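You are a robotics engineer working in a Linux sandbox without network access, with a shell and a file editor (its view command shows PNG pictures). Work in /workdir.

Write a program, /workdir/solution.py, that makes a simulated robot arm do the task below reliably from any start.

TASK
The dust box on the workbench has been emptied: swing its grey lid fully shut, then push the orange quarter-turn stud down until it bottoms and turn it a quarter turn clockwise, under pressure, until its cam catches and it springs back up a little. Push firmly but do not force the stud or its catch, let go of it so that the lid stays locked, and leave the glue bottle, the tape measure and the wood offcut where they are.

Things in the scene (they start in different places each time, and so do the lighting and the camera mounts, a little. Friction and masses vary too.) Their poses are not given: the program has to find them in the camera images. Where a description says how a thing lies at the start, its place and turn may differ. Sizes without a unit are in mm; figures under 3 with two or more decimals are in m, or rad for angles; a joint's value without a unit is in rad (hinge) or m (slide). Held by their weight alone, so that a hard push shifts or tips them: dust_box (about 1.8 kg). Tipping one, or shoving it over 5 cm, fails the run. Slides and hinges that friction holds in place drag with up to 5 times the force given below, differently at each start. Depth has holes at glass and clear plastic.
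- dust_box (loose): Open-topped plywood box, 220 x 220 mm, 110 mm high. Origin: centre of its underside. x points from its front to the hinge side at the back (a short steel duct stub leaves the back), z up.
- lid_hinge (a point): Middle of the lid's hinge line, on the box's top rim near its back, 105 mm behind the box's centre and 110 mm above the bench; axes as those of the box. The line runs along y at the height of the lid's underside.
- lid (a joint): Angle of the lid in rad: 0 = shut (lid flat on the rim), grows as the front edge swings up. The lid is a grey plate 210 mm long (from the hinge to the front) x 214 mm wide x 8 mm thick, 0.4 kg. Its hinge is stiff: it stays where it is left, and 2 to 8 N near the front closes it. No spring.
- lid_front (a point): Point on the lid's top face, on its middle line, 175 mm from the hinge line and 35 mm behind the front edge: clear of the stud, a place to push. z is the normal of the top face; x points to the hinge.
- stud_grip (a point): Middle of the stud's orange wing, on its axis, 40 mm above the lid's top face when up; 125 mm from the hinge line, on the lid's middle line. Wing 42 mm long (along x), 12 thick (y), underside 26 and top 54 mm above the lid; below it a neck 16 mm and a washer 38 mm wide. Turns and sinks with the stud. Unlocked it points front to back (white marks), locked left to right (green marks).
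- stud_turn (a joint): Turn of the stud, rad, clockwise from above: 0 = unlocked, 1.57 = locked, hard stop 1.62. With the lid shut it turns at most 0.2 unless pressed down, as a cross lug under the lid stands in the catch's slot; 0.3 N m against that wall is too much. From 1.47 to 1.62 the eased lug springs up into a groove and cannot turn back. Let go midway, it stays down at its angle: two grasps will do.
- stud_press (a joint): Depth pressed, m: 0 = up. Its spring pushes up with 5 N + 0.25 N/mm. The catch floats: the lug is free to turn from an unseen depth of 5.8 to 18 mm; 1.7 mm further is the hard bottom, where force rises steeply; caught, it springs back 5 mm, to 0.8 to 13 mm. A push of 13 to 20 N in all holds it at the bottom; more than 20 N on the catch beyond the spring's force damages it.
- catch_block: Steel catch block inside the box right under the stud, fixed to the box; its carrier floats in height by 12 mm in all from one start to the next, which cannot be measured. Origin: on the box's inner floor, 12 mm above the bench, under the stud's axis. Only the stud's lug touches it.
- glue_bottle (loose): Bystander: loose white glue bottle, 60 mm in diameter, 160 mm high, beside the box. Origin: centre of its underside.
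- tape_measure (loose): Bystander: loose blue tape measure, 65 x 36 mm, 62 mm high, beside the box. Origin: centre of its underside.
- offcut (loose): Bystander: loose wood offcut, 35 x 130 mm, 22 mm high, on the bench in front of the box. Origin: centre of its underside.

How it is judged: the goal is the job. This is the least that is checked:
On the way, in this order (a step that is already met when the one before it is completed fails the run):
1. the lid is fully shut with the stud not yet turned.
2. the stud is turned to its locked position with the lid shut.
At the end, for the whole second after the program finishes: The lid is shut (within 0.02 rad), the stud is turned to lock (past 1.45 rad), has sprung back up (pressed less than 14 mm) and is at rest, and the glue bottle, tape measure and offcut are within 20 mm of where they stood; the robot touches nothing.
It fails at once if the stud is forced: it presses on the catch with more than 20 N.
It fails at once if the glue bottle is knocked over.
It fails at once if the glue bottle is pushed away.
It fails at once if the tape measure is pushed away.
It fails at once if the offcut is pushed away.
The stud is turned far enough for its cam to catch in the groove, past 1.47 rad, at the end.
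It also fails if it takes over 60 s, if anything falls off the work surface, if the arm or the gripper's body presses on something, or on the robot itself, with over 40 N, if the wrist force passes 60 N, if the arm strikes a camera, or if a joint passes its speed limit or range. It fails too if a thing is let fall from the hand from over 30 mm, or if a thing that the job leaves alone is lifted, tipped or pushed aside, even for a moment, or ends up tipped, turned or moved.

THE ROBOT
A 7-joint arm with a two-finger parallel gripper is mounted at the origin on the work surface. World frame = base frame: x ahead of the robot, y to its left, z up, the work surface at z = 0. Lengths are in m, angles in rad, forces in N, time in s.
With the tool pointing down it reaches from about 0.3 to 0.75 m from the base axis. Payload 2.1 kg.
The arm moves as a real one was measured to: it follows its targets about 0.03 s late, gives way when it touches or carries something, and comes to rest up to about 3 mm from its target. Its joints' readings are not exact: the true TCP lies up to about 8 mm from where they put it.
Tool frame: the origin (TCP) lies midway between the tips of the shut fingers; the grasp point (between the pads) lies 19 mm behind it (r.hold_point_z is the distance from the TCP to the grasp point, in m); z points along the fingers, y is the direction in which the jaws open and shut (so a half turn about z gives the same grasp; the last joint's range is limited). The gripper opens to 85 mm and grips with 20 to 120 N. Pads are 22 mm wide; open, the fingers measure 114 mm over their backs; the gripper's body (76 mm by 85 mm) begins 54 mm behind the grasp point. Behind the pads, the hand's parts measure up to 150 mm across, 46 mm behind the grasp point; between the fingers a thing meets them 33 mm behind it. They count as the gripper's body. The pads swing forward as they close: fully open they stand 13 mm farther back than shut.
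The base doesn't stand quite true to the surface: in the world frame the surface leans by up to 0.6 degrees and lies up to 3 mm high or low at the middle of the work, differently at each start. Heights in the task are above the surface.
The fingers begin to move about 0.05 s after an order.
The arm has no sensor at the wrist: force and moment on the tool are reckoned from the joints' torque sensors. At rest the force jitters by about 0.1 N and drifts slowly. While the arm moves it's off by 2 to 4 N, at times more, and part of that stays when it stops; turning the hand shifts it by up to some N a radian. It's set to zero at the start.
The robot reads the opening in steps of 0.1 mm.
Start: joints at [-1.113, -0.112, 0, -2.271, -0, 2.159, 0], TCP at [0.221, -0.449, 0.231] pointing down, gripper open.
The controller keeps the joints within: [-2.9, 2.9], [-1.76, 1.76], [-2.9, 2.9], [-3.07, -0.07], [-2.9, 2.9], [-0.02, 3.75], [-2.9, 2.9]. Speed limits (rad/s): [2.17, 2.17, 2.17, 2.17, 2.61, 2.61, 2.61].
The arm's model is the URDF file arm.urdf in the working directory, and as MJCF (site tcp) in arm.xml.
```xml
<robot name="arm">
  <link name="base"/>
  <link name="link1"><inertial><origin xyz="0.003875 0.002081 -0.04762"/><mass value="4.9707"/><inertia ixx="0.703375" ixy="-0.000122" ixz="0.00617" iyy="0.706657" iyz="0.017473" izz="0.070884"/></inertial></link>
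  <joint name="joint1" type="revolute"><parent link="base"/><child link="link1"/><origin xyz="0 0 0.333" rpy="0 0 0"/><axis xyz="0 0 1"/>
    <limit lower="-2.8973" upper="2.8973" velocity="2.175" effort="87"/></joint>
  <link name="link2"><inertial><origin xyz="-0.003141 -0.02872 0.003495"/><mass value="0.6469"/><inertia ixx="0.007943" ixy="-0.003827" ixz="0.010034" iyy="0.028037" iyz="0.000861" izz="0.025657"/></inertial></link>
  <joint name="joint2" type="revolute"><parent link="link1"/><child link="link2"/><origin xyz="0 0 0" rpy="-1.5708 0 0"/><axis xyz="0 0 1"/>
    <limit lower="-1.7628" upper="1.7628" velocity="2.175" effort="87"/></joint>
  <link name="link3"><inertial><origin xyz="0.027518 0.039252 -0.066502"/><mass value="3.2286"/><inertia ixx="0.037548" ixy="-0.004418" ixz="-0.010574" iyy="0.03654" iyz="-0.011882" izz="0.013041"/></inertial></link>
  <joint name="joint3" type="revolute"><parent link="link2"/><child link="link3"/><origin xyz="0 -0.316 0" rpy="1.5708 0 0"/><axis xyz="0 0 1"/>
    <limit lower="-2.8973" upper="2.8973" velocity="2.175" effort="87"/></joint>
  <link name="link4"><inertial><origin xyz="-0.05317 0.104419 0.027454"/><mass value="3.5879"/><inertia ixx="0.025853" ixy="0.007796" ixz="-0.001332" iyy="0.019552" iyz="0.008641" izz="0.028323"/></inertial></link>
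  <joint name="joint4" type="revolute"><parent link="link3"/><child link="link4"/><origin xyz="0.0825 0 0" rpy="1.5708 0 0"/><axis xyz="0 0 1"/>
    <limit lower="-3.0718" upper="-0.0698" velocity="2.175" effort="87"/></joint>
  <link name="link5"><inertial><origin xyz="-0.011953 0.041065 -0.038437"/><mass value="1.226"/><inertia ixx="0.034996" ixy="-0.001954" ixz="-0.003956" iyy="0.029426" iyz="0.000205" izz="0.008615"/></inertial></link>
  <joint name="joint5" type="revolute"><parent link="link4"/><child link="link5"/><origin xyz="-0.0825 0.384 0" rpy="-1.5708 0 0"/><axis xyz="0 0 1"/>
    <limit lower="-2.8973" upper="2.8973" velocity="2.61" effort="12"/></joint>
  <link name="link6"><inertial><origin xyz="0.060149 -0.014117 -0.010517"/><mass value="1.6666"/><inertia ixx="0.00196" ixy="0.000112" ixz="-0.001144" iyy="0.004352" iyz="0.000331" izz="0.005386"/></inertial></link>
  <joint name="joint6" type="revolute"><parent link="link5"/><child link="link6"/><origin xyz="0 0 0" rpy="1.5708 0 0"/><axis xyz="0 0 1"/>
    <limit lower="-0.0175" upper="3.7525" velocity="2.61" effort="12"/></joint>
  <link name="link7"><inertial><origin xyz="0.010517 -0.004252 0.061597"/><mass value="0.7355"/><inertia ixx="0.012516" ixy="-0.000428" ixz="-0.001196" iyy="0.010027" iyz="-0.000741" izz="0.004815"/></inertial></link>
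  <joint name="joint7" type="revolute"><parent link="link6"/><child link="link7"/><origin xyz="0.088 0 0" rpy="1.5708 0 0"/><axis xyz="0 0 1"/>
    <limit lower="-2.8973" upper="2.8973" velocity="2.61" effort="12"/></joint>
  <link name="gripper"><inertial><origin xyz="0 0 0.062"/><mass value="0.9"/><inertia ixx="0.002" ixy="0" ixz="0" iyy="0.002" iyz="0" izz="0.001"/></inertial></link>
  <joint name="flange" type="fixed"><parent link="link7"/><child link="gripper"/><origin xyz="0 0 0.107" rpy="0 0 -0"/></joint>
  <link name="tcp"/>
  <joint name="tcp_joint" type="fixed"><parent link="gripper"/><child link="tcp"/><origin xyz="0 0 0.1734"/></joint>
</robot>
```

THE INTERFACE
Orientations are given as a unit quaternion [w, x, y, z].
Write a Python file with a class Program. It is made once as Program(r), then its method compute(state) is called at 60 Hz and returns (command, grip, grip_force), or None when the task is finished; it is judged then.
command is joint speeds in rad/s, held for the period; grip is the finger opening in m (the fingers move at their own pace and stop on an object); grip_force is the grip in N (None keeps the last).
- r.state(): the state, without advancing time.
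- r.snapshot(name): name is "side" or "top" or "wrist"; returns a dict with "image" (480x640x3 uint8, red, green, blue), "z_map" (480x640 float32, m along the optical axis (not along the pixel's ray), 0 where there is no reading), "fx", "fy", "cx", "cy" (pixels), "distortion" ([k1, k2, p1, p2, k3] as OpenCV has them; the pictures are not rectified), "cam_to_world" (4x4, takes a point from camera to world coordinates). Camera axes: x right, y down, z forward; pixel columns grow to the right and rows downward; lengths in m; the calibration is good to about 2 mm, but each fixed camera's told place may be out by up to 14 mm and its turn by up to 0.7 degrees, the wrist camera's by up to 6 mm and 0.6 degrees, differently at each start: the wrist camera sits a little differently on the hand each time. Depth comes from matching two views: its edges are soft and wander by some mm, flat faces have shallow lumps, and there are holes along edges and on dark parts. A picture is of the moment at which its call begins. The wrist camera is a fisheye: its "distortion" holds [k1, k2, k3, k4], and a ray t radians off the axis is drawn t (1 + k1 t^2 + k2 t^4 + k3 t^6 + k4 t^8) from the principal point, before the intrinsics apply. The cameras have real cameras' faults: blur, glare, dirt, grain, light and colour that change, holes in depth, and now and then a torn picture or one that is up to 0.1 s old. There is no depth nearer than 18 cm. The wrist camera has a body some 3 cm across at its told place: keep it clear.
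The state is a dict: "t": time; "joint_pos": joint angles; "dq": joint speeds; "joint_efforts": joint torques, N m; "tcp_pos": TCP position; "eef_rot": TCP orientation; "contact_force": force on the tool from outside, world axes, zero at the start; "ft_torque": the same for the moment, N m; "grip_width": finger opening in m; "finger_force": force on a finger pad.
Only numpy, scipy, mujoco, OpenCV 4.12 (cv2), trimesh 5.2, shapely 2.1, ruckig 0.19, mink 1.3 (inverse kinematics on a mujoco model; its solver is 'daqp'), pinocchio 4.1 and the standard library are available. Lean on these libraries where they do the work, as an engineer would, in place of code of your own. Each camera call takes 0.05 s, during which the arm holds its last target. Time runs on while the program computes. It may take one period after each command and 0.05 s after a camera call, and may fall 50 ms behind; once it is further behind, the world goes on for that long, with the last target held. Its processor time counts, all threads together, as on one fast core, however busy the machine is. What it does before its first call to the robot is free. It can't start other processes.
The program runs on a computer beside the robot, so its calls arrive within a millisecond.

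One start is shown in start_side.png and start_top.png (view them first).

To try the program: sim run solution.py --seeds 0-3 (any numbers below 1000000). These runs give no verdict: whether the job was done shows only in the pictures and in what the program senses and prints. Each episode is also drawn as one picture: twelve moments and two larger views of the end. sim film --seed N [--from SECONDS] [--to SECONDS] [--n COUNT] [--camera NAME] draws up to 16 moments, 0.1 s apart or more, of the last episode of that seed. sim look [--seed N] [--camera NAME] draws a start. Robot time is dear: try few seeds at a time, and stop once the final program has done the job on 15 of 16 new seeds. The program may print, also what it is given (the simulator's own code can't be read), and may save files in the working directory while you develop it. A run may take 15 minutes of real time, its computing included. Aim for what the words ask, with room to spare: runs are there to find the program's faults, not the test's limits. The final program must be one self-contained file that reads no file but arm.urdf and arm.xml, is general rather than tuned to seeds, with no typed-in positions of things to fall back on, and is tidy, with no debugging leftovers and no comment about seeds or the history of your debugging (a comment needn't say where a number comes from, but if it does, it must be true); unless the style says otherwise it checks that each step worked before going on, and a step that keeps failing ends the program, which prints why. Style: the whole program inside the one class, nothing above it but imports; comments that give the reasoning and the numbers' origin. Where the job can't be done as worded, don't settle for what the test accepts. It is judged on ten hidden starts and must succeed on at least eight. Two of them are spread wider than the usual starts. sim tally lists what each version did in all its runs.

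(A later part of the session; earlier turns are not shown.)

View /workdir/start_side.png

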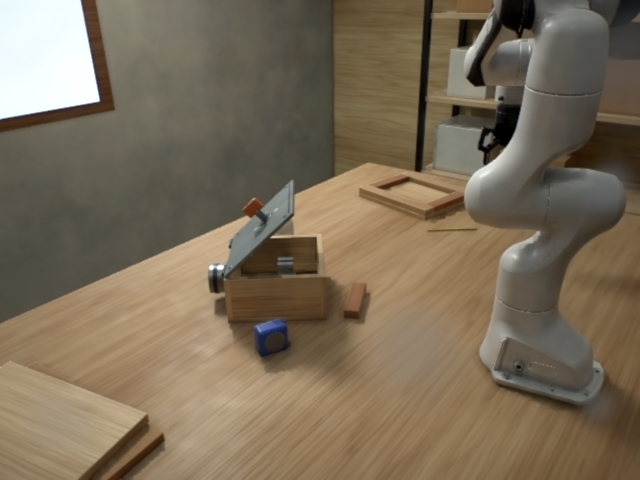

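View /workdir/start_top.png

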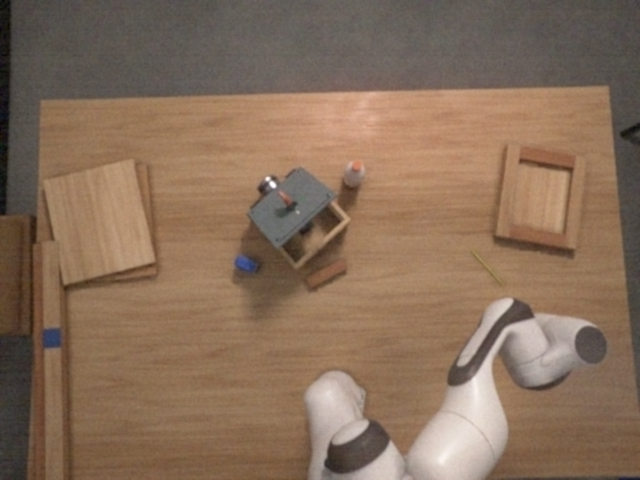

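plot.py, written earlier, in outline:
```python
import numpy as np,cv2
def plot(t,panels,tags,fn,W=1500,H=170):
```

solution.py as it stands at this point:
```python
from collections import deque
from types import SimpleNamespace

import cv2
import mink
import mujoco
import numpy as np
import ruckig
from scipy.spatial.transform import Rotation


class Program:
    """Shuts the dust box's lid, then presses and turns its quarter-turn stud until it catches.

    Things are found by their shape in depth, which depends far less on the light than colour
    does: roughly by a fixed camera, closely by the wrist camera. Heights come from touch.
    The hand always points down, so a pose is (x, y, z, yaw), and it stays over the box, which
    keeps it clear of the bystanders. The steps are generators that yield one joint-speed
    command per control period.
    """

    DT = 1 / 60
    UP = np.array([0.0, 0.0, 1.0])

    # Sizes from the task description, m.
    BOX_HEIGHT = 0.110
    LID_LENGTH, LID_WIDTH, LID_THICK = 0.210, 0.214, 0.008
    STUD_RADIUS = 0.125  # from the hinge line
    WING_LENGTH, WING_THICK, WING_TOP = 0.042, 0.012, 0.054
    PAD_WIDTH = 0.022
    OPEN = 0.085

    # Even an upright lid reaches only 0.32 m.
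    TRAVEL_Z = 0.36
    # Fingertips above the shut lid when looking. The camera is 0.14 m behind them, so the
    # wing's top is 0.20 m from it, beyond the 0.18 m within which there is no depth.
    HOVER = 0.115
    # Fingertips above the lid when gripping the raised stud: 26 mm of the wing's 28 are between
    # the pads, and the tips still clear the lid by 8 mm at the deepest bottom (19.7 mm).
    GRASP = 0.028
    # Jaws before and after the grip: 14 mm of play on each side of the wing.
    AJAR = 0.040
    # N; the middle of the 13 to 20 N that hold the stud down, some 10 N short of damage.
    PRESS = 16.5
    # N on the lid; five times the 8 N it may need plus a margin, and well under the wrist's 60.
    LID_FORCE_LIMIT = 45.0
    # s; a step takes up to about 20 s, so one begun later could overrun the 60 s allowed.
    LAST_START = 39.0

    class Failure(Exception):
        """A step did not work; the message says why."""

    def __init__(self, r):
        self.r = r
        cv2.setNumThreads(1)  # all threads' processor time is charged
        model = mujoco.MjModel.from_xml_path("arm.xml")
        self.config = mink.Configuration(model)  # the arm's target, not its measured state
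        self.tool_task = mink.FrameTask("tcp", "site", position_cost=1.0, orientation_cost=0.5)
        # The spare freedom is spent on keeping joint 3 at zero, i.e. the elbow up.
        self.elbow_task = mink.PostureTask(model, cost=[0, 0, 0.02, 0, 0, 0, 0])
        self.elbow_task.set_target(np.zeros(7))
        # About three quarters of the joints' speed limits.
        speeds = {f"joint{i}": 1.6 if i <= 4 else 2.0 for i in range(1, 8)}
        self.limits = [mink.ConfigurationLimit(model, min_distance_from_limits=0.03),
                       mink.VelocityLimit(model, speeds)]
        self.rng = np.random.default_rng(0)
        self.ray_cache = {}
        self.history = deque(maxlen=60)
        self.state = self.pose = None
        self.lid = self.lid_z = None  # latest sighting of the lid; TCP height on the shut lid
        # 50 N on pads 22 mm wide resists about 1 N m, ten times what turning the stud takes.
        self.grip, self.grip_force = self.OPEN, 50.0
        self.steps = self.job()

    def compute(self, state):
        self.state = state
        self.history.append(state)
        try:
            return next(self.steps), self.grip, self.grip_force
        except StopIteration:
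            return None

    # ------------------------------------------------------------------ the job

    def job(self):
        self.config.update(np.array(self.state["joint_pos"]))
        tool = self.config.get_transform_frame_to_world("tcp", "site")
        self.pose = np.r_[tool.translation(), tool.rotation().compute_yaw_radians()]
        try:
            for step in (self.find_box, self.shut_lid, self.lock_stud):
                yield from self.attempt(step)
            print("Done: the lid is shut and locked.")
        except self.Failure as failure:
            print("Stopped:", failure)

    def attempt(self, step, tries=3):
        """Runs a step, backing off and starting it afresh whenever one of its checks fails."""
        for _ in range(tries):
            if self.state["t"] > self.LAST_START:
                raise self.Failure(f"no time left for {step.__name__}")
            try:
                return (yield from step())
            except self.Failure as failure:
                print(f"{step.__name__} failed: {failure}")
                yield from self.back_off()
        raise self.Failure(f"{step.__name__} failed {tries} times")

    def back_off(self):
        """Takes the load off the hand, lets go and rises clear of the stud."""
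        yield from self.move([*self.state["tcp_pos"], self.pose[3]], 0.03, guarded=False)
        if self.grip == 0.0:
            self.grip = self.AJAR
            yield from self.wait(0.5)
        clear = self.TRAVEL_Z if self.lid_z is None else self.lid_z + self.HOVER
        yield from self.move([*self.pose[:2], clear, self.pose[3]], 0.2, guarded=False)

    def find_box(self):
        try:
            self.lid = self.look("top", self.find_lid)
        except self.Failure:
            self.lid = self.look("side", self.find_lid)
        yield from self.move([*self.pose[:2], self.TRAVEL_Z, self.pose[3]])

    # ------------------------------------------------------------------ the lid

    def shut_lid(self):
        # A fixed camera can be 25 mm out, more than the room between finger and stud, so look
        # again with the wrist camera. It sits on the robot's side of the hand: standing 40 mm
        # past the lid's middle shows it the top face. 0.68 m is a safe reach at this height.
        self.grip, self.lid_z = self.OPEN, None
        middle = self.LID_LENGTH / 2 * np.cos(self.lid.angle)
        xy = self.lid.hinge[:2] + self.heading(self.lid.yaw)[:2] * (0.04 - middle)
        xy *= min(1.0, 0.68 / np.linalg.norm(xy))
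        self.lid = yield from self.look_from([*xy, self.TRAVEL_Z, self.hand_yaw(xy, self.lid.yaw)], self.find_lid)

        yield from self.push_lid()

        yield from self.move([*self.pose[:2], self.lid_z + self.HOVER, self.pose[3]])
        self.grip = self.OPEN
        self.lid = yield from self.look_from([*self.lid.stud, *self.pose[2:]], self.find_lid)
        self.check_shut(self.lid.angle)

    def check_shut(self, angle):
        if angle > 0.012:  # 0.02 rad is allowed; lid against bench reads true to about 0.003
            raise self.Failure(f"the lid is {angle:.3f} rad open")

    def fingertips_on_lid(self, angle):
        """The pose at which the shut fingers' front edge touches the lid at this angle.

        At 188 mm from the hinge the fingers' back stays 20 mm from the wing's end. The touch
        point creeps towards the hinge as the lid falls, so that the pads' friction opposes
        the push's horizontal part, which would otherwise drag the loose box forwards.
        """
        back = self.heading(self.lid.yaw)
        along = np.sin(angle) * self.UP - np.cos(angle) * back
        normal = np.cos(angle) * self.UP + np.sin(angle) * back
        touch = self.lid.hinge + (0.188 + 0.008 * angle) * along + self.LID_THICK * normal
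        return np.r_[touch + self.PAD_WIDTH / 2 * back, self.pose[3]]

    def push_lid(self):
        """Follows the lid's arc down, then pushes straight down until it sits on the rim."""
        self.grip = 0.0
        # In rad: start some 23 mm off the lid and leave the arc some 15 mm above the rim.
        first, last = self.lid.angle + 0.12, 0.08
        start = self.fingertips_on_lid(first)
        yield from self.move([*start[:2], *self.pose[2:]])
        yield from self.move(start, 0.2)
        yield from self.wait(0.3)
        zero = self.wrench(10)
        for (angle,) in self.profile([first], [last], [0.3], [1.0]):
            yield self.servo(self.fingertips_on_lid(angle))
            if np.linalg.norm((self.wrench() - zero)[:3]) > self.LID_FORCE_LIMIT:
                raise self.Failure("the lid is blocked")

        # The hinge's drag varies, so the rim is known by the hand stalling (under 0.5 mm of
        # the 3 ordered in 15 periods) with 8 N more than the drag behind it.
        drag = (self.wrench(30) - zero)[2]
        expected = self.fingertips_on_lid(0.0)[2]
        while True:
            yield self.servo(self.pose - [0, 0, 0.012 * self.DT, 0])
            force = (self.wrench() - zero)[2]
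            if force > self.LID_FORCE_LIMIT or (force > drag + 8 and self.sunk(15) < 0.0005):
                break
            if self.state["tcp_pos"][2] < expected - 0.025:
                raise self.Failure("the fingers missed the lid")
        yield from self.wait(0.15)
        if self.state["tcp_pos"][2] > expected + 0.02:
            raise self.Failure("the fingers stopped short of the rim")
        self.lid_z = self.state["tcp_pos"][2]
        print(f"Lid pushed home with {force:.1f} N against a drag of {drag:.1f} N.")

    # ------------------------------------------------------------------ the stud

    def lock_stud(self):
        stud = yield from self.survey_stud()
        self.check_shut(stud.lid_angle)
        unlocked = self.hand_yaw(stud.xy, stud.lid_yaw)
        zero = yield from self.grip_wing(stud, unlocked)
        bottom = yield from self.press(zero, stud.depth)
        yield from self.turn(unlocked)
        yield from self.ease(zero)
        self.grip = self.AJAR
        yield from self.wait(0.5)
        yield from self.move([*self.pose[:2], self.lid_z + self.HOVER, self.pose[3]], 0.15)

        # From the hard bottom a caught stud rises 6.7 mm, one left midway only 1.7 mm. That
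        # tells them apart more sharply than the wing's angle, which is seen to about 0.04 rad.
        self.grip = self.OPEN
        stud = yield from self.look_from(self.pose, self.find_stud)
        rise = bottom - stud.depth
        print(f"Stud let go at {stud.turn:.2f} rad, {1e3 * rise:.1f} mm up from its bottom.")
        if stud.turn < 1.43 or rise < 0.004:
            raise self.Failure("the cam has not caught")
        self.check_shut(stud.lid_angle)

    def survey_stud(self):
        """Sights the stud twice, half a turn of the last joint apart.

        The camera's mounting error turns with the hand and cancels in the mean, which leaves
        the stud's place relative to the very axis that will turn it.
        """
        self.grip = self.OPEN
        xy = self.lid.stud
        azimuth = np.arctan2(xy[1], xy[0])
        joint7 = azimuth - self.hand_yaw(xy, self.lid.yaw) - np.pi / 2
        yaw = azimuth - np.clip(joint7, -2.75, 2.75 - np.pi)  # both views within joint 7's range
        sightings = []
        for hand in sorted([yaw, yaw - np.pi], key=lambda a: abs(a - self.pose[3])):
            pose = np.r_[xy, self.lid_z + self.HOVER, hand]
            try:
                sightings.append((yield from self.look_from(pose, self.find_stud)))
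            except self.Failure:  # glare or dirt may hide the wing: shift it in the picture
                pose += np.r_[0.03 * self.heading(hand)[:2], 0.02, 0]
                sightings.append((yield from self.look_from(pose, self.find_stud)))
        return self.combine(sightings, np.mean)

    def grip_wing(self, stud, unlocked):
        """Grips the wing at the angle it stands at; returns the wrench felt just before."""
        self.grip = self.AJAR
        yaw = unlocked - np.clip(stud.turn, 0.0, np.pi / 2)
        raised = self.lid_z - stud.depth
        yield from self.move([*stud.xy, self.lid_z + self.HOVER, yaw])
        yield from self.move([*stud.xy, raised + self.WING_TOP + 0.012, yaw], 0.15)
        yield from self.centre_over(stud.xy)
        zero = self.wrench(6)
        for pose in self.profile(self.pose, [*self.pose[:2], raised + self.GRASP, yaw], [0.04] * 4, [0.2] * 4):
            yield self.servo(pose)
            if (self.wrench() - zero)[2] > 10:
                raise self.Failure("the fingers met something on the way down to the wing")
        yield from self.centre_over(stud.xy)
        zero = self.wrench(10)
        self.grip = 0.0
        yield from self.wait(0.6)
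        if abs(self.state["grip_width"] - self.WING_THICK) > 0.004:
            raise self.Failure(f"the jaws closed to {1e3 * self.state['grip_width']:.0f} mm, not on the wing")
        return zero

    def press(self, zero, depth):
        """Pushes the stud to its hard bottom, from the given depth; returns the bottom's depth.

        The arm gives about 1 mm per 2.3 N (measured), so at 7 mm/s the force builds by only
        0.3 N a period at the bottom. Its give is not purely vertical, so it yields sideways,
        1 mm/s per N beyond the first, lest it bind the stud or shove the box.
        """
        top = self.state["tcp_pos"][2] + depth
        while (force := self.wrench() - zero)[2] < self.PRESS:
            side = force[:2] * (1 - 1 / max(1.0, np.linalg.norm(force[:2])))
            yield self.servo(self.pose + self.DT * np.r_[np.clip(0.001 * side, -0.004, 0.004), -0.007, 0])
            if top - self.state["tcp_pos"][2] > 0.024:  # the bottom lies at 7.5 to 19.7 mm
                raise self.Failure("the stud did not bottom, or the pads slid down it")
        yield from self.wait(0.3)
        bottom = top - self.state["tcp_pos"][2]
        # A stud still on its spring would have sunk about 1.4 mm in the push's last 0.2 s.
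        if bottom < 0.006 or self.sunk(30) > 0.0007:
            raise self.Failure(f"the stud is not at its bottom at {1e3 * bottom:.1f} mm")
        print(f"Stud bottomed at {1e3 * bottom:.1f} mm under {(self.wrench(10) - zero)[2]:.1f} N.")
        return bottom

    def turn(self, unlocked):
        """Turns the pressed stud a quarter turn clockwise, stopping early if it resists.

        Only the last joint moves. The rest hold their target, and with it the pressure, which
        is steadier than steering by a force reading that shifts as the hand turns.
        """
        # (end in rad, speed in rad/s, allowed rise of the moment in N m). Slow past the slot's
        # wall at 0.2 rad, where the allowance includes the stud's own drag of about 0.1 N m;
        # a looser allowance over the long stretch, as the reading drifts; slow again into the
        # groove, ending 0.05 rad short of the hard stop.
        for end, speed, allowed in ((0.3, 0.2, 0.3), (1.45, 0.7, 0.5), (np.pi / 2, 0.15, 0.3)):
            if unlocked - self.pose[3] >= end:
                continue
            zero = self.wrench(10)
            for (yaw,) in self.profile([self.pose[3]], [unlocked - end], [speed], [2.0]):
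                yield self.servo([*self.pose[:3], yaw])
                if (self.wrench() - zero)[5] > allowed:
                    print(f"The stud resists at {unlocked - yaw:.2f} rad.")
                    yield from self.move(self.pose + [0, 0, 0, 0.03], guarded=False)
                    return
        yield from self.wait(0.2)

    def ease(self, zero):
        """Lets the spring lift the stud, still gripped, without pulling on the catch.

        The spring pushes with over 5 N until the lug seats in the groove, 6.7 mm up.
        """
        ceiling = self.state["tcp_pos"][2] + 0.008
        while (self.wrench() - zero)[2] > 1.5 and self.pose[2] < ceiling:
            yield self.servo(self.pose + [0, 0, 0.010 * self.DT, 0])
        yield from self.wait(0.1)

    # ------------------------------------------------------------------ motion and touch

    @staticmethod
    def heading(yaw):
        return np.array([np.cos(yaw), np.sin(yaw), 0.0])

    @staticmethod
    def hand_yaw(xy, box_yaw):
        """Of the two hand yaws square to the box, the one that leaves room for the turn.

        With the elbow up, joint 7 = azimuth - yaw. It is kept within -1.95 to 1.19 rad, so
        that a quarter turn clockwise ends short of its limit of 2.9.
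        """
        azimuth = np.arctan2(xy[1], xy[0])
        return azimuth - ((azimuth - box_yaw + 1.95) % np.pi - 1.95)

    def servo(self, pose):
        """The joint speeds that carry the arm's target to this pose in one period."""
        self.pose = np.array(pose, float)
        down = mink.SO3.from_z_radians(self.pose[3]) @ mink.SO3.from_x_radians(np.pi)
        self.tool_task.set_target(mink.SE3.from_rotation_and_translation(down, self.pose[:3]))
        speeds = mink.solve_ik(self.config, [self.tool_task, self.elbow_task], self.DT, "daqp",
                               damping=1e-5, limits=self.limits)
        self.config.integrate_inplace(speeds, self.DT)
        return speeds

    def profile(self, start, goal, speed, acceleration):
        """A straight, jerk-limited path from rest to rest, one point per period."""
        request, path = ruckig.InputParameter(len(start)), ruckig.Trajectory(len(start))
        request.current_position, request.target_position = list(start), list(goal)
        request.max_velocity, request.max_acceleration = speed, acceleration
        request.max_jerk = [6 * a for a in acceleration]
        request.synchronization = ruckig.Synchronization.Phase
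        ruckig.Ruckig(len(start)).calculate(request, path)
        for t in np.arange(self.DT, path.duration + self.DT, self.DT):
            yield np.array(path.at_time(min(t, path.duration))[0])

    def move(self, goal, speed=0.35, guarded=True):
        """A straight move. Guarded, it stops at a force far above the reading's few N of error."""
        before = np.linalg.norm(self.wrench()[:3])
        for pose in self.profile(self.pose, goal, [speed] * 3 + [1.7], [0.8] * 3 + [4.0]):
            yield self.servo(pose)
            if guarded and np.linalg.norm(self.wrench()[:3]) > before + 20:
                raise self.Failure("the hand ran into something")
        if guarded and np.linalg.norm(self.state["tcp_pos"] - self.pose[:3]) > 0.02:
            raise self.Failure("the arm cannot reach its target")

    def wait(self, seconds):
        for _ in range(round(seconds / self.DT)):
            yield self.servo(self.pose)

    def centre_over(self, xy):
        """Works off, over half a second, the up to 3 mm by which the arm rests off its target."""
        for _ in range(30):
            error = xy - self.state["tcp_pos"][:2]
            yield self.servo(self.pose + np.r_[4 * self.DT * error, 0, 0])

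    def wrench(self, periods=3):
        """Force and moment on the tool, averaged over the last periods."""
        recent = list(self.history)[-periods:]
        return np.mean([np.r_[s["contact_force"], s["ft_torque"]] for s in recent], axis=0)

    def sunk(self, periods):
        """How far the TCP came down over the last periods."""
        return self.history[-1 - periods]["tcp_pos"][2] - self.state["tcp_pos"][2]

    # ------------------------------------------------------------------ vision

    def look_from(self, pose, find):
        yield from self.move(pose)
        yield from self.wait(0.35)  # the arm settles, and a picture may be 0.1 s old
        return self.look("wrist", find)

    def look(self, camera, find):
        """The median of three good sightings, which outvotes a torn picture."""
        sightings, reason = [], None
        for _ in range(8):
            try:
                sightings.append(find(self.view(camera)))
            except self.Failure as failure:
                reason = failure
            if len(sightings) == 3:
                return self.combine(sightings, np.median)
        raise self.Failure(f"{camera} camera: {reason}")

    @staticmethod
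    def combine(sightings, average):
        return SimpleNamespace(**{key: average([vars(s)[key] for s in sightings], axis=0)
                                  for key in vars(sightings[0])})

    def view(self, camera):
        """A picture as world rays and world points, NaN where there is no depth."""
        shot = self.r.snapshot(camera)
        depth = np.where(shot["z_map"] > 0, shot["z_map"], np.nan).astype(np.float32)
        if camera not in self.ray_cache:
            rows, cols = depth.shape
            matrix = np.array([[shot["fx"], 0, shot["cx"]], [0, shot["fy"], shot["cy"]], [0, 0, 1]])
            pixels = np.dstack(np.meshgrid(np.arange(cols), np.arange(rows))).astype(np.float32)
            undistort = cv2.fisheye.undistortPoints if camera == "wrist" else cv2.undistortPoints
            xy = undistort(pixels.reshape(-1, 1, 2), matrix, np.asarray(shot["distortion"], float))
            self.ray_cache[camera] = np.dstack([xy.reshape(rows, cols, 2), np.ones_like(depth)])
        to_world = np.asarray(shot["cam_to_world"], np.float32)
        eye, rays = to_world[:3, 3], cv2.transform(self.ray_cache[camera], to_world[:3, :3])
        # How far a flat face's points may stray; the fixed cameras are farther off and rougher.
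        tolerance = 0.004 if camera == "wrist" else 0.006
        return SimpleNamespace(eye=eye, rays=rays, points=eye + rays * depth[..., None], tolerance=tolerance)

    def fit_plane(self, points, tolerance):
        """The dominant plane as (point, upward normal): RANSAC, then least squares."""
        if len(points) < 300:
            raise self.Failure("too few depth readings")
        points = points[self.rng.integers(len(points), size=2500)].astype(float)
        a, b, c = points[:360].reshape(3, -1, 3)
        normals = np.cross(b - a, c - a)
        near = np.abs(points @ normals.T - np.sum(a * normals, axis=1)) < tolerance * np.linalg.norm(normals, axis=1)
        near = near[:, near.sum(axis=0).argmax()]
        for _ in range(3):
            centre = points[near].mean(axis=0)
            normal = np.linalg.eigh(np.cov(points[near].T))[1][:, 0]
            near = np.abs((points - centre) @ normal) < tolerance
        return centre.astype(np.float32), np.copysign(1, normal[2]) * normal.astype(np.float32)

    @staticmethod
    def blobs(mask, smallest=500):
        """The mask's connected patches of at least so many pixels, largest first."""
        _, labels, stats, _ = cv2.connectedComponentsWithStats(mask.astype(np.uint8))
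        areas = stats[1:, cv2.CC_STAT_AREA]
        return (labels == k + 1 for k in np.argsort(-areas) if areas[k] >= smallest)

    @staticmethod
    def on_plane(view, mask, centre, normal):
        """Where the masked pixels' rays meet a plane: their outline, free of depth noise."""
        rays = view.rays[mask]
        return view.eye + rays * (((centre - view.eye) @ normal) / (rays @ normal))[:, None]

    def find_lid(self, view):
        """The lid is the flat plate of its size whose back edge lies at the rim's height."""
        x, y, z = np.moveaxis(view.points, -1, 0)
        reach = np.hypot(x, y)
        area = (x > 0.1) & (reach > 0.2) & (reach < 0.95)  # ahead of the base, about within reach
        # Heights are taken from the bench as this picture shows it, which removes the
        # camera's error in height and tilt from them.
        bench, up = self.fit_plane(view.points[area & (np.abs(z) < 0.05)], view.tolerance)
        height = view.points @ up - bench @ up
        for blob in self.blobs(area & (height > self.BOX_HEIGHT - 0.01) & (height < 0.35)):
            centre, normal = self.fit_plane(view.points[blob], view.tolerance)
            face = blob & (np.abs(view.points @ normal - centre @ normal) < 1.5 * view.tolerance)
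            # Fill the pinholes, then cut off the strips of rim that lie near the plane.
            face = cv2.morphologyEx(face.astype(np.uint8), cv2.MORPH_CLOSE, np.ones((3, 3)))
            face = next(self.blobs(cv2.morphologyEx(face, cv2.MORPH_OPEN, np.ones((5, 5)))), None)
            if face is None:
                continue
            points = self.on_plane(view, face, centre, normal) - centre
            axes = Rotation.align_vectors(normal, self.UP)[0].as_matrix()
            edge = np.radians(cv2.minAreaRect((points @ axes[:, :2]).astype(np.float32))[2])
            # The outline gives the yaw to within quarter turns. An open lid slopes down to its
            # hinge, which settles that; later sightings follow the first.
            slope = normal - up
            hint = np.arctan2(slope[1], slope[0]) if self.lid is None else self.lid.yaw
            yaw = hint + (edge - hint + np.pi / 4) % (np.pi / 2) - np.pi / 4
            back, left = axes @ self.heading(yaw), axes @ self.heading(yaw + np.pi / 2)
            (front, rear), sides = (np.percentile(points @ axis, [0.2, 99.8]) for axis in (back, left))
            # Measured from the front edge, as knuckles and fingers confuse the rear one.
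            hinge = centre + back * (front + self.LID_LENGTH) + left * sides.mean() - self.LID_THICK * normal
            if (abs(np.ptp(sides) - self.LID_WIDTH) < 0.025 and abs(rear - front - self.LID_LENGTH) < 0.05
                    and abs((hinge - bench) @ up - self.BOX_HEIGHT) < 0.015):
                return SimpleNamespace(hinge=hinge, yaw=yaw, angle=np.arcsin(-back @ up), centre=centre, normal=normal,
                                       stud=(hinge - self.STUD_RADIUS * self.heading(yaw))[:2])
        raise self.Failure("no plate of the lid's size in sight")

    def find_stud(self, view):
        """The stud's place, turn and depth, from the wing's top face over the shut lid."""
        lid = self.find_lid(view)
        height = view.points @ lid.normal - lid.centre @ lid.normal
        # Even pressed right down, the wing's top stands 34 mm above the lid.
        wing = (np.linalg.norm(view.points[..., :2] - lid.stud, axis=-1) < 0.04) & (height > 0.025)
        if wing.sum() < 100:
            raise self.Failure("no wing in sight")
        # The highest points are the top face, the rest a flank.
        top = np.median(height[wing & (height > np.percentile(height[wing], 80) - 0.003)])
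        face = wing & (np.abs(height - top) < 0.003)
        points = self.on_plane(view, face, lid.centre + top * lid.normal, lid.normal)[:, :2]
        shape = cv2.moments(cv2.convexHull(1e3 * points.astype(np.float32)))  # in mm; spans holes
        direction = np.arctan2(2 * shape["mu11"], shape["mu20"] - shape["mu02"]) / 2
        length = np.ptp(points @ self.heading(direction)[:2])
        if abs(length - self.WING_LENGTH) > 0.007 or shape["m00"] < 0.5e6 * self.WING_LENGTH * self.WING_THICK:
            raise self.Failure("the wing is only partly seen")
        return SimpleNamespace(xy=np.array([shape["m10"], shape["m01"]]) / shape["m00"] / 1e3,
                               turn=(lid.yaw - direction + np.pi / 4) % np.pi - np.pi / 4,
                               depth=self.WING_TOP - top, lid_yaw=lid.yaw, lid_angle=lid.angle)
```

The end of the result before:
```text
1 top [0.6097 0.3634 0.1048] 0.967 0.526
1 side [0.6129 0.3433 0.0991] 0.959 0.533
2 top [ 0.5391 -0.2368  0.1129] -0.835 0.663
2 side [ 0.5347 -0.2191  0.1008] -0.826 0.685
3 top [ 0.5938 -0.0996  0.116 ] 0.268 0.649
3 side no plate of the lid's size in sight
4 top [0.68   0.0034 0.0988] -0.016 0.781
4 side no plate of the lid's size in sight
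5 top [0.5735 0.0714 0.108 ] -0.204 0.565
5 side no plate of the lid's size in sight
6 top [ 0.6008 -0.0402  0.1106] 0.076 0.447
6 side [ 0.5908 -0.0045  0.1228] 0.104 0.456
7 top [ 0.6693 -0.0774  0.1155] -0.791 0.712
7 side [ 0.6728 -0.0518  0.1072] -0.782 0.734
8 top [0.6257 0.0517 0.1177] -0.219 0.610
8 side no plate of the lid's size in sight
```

```bash
cd /workdir; sed -i 's/A fixed camera can be 25 mm out/A fixed camera can be 30 mm out/' solution.py; cat solution.py devtail.py > dev.py; sim run dev.py --seeds 20-25
```

```text
seed 20: ran (34.98 s, 0.08 s of it while the program computed)
  peaks (forces smoothed over 0.04 s; joint_speed as a share of its limit): {'wrist_N': 18.11, 'joint_speed': 0.65}
  printed:
    Lid pushed home with 9.9 N against a drag of 1.8 N.
    Stud bottomed at 9.9 mm under 17.0 N.
    Stud let go at 1.56 rad, 7.5 mm up from its bottom.
    Done: the lid is shut and locked.
    data/r_448858.pkl
seed 21: ran (49.31 s, 0.14 s of it while the program computed)
  peaks (forces smoothed over 0.04 s; joint_speed as a share of its limit): {'wrist_N': 18.05, 'joint_speed': 0.65}
  printed:
    Lid pushed home with 11.4 N against a drag of 3.2 N.
    Stud bottomed at 12.4 mm under 16.9 N.
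    The stud resists at 0.11 rad.
    Stud let go at 0.10 rad, 12.3 mm up from its bottom.
    lock_stud failed: the cam has not caught
    Stud bottomed at 12.4 mm under 16.7 N.
    The stud resists at 0.26 rad.
    Stud let go at 0.24 rad, 2.9 mm up from its bottom.
    lock_stud failed: the cam has not caught
    Stopped: no time left for lock_stud
    data/r_996240.pkl
seed 22: ran (35.5 s, 0.05 s of it while the program computed)
  peaks (forces smoothed over 0.04 s; joint_speed as a share of its limit): {'wrist_N': 16.85, 'joint_speed': 0.65}
  printed:
    Lid pushed home with 7.7 N against a drag of -0.5 N.
    Stud bottomed at 19.5 mm under 17.1 N.
    The stud resists at 1.52 rad.
    Stud let go at 1.50 rad, 7.4 mm up from its bottom.
    Done: the lid is shut and locked.
    data/r_790426.pkl
seed 23: ran (37.42 s)
  peaks (forces smoothed over 0.04 s; joint_speed as a share of its limit): {'wrist_N': 16.84, 'joint_speed': 0.65}
  printed:
    Lid pushed home with 11.4 N against a drag of 3.2 N.
    Stud bottomed at 17.6 mm under 17.1 N.
    Stud let go at 1.58 rad, 7.4 mm up from its bottom.
    Done: the lid is shut and locked.
    data/r_835302.pkl
seed 24: ran (49.05 s, 0.08 s of it while the program computed)
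  peaks (forces smoothed over 0.04 s; joint_speed as a share of its limit): {'wrist_N': 18.65, 'joint_speed': 0.65}
  printed:
    Lid pushed home with 9.9 N against a drag of 1.9 N.
    Stud bottomed at 10.5 mm under 17.0 N.
    The stud resists at 0.09 rad.
    Stud let go at 0.08 rad, 10.2 mm up from its bottom.
    lock_stud failed: the cam has not caught
    Stud bottomed at 10.5 mm under 17.0 N.
    The stud resists at 0.11 rad.
    Stud let go at 0.09 rad, 10.3 mm up from its bottom.
    lock_stud failed: the cam has not caught
    Stopped: no time left for lock_stud
    data/r_823130.pkl
seed 25: ran (36.25 s)
  peaks (forces smoothed over 0.04 s; joint_speed as a share of its limit): {'wrist_N': 16.39, 'joint_speed': 0.65}
  printed:
    Lid pushed home with 11.5 N against a drag of 3.4 N.
    Stud bottomed at 13.4 mm under 16.9 N.
    Stud let go at 1.56 rad, 7.4 mm up from its bottom.
    Done: the lid is shut and locked.
    data/r_884319.pkl
seed 20 drawn, picture: /workdir/pics/film_18_20.png
seed 21 drawn, picture: /workdir/pics/film_18_21.png
seed 22 drawn, picture: /workdir/pics/film_18_22.png
seed 23 drawn, picture: /workdir/pics/film_18_23.png
seed 24 drawn, picture: /workdir/pics/film_18_24.png
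seed 25 drawn, picture: /workdir/pics/film_18_25.png
6 run
```

```bash
cd /workdir; cat > tq.py <<'E'
import pickle,sys,numpy as np
from plot import *
np.set_printoptions(precision=2,suppress=True,linewidth=220)
for f in sys.argv[1:]:
    log,shots=pickle.load(open(f'data/r_{f}.pkl','rb'))
    g=lambda k:np.array([l[k] for l in log])
    tag=g('tag');M=g('ft_torque')[:,2];q=g('joint_pos')[:,6];qc=g('qc')[:,6]
    i=np.flatnonzero(tag=='lock_stud.turn');i0=i[0];ip=np.flatnonzero(tag=='lock_stud.press')[0]
    z=M[i0-10:i0].mean();print(f,'pre-grip',M[ip-46:ip-36].mean().round(2),'gripped',M[ip-5:ip].mean().round(2),'pressed',z.round(2))
    i=i[i<i0+330]
    print('  start',M[i0:i0+40:2]-z);print('  lag mrad',1e3*(qc-q)[i0:i0+40:2])
    print('  all',np.array([M[k:k+12].mean()-z for k in i[::12]]));print('  q  ',q[i[::12]]-q[i0])
log,shots=pickle.load(open(f'data/r_790426.pkl','rb'));ts=[l['t'] for l in log if 'press' in l['tag']];show(log,'m1.png',ts[0]-1,99)
E
python tq.py 448858 996240 790426 835302 823130 884319
```

View /workdir/m1.png

```text
448858 pre-grip -0.28 gripped -0.28 pressed -0.19
  start [ 0.01  0.   -0.01  0.03  0.03  0.06  0.09  0.14  0.14  0.2   0.12  0.16  0.16  0.1   0.12  0.15  0.05  0.1   0.12  0.15]
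  lag mrad [ 2.1   2.34  3.25  4.92  6.88  8.69 10.02 10.65 10.7  10.59 10.55 10.57 10.58 10.58 10.57 10.57 10.57 10.58 10.58 10.57]
  all [0.03 0.14 0.11 0.14 0.18 0.15 0.16 0.17 0.19 0.17 0.16 0.17 0.2  0.14 0.16 0.21 0.17 0.06 0.04 0.04 0.05 0.17 0.17 0.17]
  q   [0.   0.01 0.05 0.09 0.13 0.17 0.21 0.25 0.26 0.28 0.37 0.51 0.65 0.79 0.93 1.07 1.21 1.34 1.4  1.41 1.43 1.46 1.49 1.52]
996240 pre-grip -0.25 gripped -0.29 pressed -0.19
  start [-0.01  0.   -0.01 -0.01  0.07  0.22  0.21  0.27  0.32  0.33  0.34  0.32  0.27  0.26  0.1  -0.02 -0.06 -0.13 -0.08 -0.07]
  lag mrad [-2.78 -2.54 -1.63  0.39  3.48  5.9   7.47  8.55  9.26  3.56  0.95 -1.84 -5.65 -7.74 -8.24 -7.95 -6.83 -5.22 -4.23 -4.07]
  all [0.06 0.3 ]
  q   [0.   0.01]
790426 pre-grip -0.36 gripped -0.31 pressed -0.04
  start [-0.01  0.   -0.03  0.01  0.02  0.09  0.04  0.27  0.05  0.11  0.01 -0.11 -0.01 -0.13 -0.12  0.1   0.05 -0.11 -0.1  -0.05]
  lag mrad [ 1.42  1.66  2.57  4.14  6.07  7.99  9.52 10.59 11.27 11.35 11.24 11.19 11.21 11.21 11.22 11.22 11.22 11.22 11.21 11.22]
  all [ 0.01  0.05 -0.04 -0.04  0.02 -0.05  0.09 -0.06 -0.07  0.06 -0.08 -0.   -0.09  0.01 -0.01  0.09 -0.03 -0.12 -0.08  0.01  0.01  0.18]
  q   [0.   0.01 0.05 0.09 0.13 0.17 0.21 0.25 0.27 0.28 0.36 0.49 0.63 0.77 0.91 1.05 1.19 1.33 1.4  1.41 1.43 1.46]
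835302 pre-grip 0.65 gripped 0.62 pressed 0.77
  start [-0.    0.    0.01  0.04  0.1   0.04  0.09 -0.   -0.06 -0.16 -0.27 -0.13 -0.   -0.12 -0.12 -0.05 -0.04  0.04  0.02 -0.15]
  lag mrad [ 1.37  1.62  2.52  4.23  6.23  8.04  9.38 10.07 10.14 10.02  9.98  9.99 10.   10.   10.   10.   10.   10.    9.99 10.  ]
  all [ 0.03 -0.1  -0.05 -0.23 -0.21 -0.09 -0.09 -0.03 -0.15 -0.15 -0.3  -0.22 -0.22 -0.36 -0.43 -0.51 -0.58 -0.72 -0.66 -0.67 -0.8  -0.84 -0.85 -0.82]
  q   [0.   0.01 0.05 0.09 0.13 0.17 0.21 0.24 0.24 0.29 0.41 0.55 0.69 0.83 0.97 1.11 1.25 1.36 1.39 1.4  1.42 1.45 1.48 1.51]
823130 pre-grip 0.26 gripped 0.2 pressed -0.1
  start [-0.   -0.01  0.    0.01  0.01  0.14  0.12  0.17  0.18  0.31  0.23  0.24  0.36  0.34  0.36  0.39  0.36  0.32  0.27  0.23]
  lag mrad [ 0.75  1.    1.9   3.92  6.8   8.96 10.22 11.05 11.59 11.71 11.63 11.59 11.59  5.26  2.25 -0.53 -4.34 -6.37 -6.63 -5.98]
  all [0.03 0.21 0.36]
  q   [0.   0.01 0.05]
884319 pre-grip -0.04 gripped -0.13 pressed -0.08
  start [0.01 0.01 0.   0.01 0.02 0.03 0.06 0.07 0.05 0.04 0.08 0.1  0.09 0.06 0.1  0.09 0.13 0.07 0.09 0.16]
  lag mrad [-0.49 -0.24  0.66  2.68  5.46  7.55  8.93  9.9  10.48 10.57 10.47 10.43 10.44 10.45 10.45 10.45 10.45 10.45 10.45 10.45]
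  all [0.01 0.06 0.09 0.1  0.13 0.14 0.13 0.09 0.09 0.09 0.02 0.11 0.09 0.09 0.06 0.12 0.15 0.1  0.19 0.16 0.11 0.14 0.15 0.14 0.12]
  q   [0.   0.01 0.05 0.09 0.13 0.17 0.21 0.25 0.28 0.28 0.33 0.45 0.59 0.73 0.87 1.01 1.15 1.29 1.4  1.43 1.43 1.46 1.49 1.52 1.55]
```

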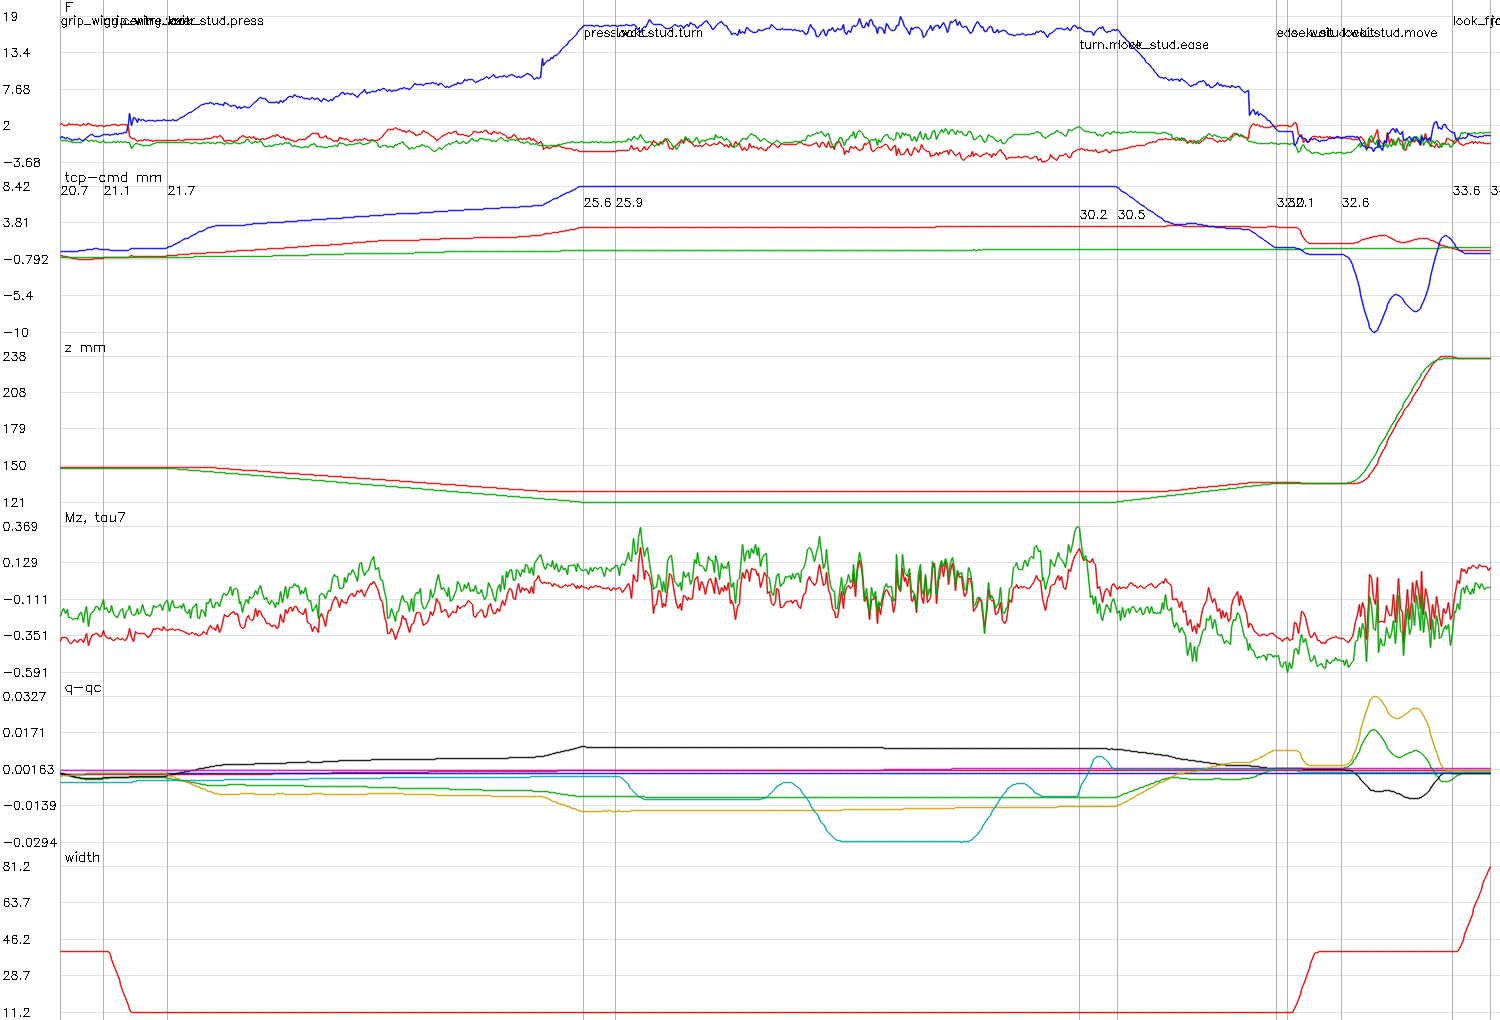

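```bash
cd /workdir; cat > lag.py <<'E'
import pickle,sys,numpy as np
from plot import *
np.set_printoptions(precision=2,suppress=True,linewidth=220)
P=[]
for f in '742661 777206 448858 996240 790426 835302 823130 884319'.split():
    log,shots=pickle.load(open(f'data/r_{f}.pkl','rb'))
    g=lambda k:np.array([l[k] for l in log])
    tag=g('tag');M=g('ft_torque')[:,2];q=g('joint_pos')[:,6];qc=g('qc')[:,6];w=g('grip_width');dq=g('dq')[:,6]
    k=[i for i in range(1,len(w)) if w[i-1]<0.0125<=w[i] and g('t')[i]>20][0]
    dM=M[k+10:k+22].mean()-M[k-9:k-3].mean();dQ=q[k+10:k+22].mean()-q[k-9:k-3].mean()
    i=np.flatnonzero([t.endswith('.turn') for t in tag]);i=i[i<i[0]+300]
    lag=qc[i-1]-q[i];v=(qc[i-1]-qc[i-2])*60
    A=np.c_[v,np.ones(len(i))];c=np.linalg.lstsq(A[30:],lag[30:],rcond=None)[0] if len(i)>60 else None
    print(f,'release dM %.3f dq %.2f mrad K %.0f'%(dM,dQ*1e3,-dM/dQ),None if c is None else c*1e3)
    ex=1e3*(lag-0.018*v);P.append((f,np.pad(ex,(0,300-len(ex)),'edge')))
plot(np.arange(300)/60,P,['']*300,'m1.png',H=120)
E
python lag.py
```

View /workdir/m1.png

```text
742661 release dM -0.137 dq 1.71 mrad K 80 [18.73  5.98]
777206 release dM -0.138 dq 1.65 mrad K 84 [18.97  4.41]
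448858 release dM -0.020 dq 0.70 mrad K 28 [19.05  3.9 ]
996240 release dM 0.064 dq -1.87 mrad K 35 None
790426 release dM -0.002 dq -1.18 mrad K -2 [19.05  4.23]
835302 release dM 0.109 dq 0.23 mrad K -463 [19.05  3.24]
823130 release dM 0.155 dq -0.86 mrad K 180 None
884319 release dM -0.095 dq 1.20 mrad K 79 [19.23  3.63]
```

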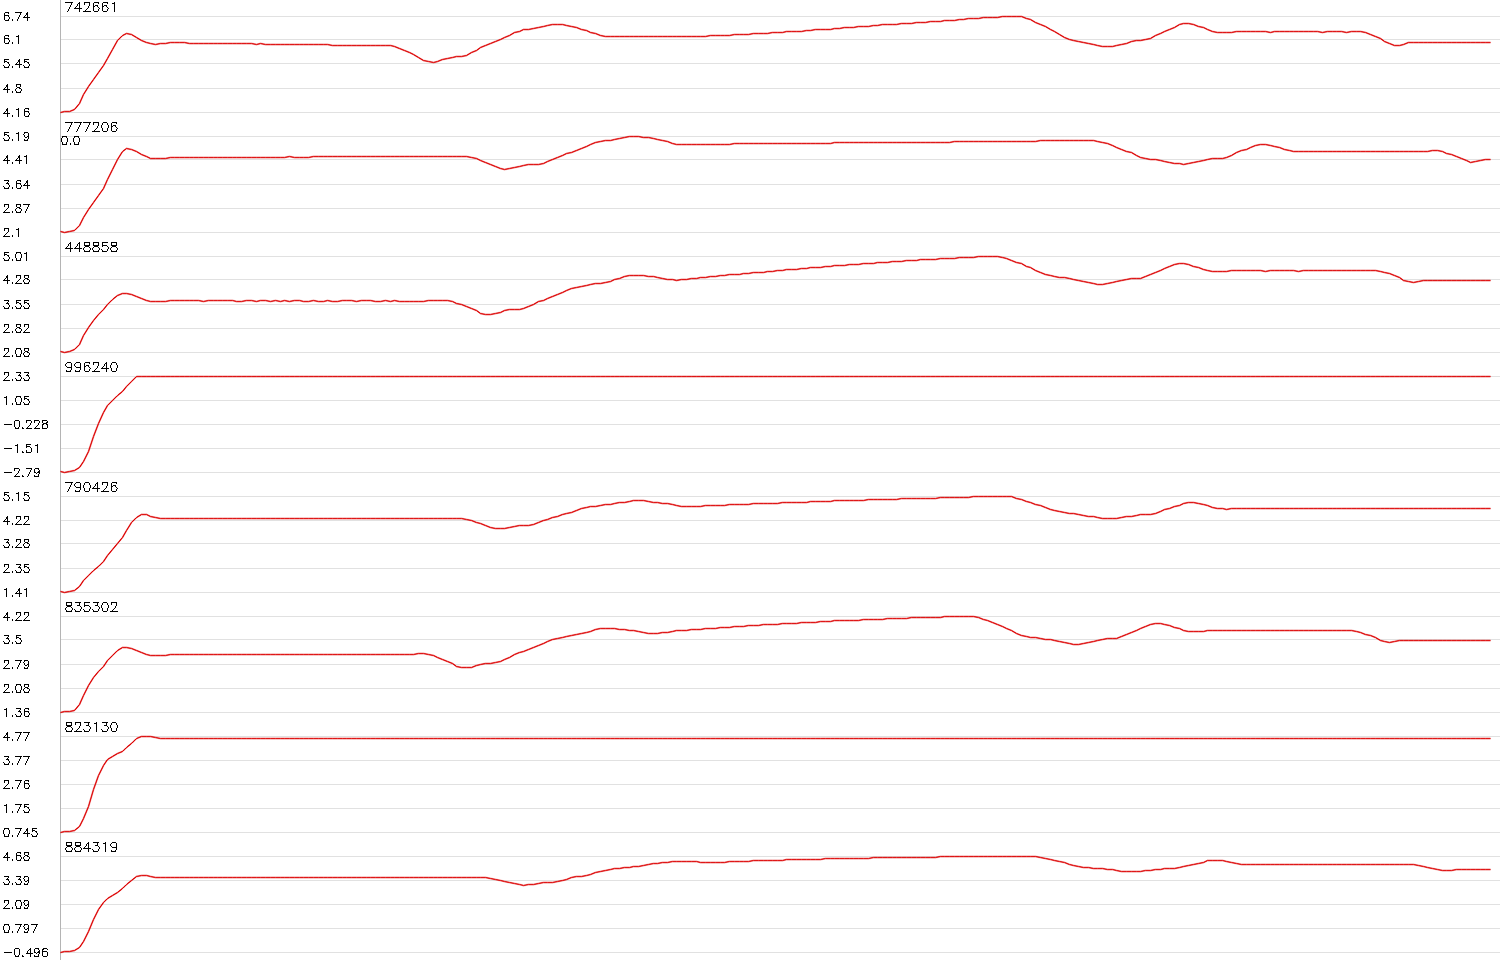

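```bash
cd /workdir; python - <<'E'
s=open('solution.py').read()
a=s.index('    def turn(self, unlocked):');b=s.index('    def ease(self')
s=s[:a]+'''    def turn(self, unlocked):
        """Turns the pressed stud a quarter turn clockwise, stopping early if it resists.

        Only the last joint moves. The rest hold their target, and with it the pressure, which
        is steadier than steering by a force reading that shifts as the hand turns. The moment
        reading jitters by up to 0.2 N m, too much to guard a wall that takes under 0.3, so the
        load is read from how far joint 7 trails its target: 0.019 s of its travel, plus 1 rad
        per 80 N m (both measured). Friction makes that load steady, a wall makes it jump.
        """
        loads = deque(maxlen=15)
        # (end in rad, speed in rad/s): slowly past the slot's wall at 0.2 rad, and slowly again
        # into the groove, ending 0.05 rad short of the hard stop.
        stages = ((0.26, 0.12), (1.47, 0.7), (np.pi / 2, 0.12))
        armed = self.state["t"] + 0.35  # by then friction has built up
        for end, speed in stages:
            if unlocked - self.pose[3] >= end:
                continue
            for (yaw,) in self.profile([self.pose[3]], [unlocked - end], [speed], [2.0]):
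                speeds = self.servo([*self.pose[:3], yaw])
                yield speeds
                if self.state["t"] < armed:
                    continue
                loads.append(80 * (self.config.q[6] - self.state["joint_pos"][6] - 0.019 * speeds[6]))
                if loads[-1] > np.median(loads) + 0.1:
                    print(f"The stud resists at {unlocked - yaw:.2f} rad.")
                    yield from self.move(self.pose + [0, 0, 0, 0.03], guarded=False)
                    return
        yield from self.wait(0.2)

'''+s[b:]
s=s.replace("# 50 N on pads 22 mm wide resists about 1 N m, ten times what turning the stud takes.","# 50 N on pads 22 mm wide resists about 1 N m, several times what turning the stud takes.")
open('solution.py','w').write(s)
E
cat solution.py devtail.py > dev.py
cat dev.py - > fault1.py <<'E'
_Q=Program
class Program(_Q):
    n=0
    def turn(s,u):
        s.n+=1
        if s.n==1:
            yield from s.move([*s.pose[:3],u-0.9]) 
        else:
            yield from super().turn(u-0.12)
E
cat dev.py - > fault2.py <<'E'
_Q=Program
class Program(_Q):
    n=0
    def push_lid(s):
        s.n+=1
        if s.n>1: return (yield from super().push_lid())
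        s.grip=0.0; a=s.lid.angle+.12; p=s.fingertips_on_lid(a)
        yield from s.move([*p[:2],*s.pose[2:]]); yield from s.move(p,.2)
        for (b,) in s.profile([a],[0.07],[0.3],[1.0]): yield s.servo(s.fingertips_on_lid(b))
        yield from s.wait(.3); s.lid_z=s.state['tcp_pos'][2]
E
sim run fault1.py --seeds 21; sim run fault2.py --seeds 24
```

```text
seed 21: ran (48.9 s, 0.07 s of it while the program computed)
  peaks (forces smoothed over 0.04 s; joint_speed as a share of its limit): {'wrist_N': 18.0, 'joint_speed': 0.65}
  printed:
    Lid pushed home with 11.4 N against a drag of 3.2 N.
    Stud bottomed at 12.4 mm under 16.9 N.
    Stud let go at 0.88 rad, 2.4 mm up from its bottom.
    lock_stud failed: the cam has not caught
    Stud bottomed at 12.3 mm under 16.4 N.
    The stud resists at 1.53 rad.
    Stud let go at 1.62 rad, 7.2 mm up from its bottom.
    Done: the lid is shut and locked.
    data/r_996240.pkl
seed 21 drawn, picture: /workdir/pics/film_19_21.png
1 run
seed 24: ran (43.01 s, 0.06 s of it while the program computed)
  peaks (forces smoothed over 0.04 s; joint_speed as a share of its limit): {'wrist_N': 17.65, 'joint_speed': 0.65}
  printed:
    shut_lid failed: the lid is 0.072 rad open
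    Lid pushed home with 9.4 N against a drag of 1.4 N.
    Stud bottomed at 10.5 mm under 17.0 N.
    Stud let go at 1.56 rad, 7.3 mm up from its bottom.
    Done: the lid is shut and locked.
    data/r_823130.pkl
seed 24 drawn, picture: /workdir/pics/film_20_24.png
1 run
```

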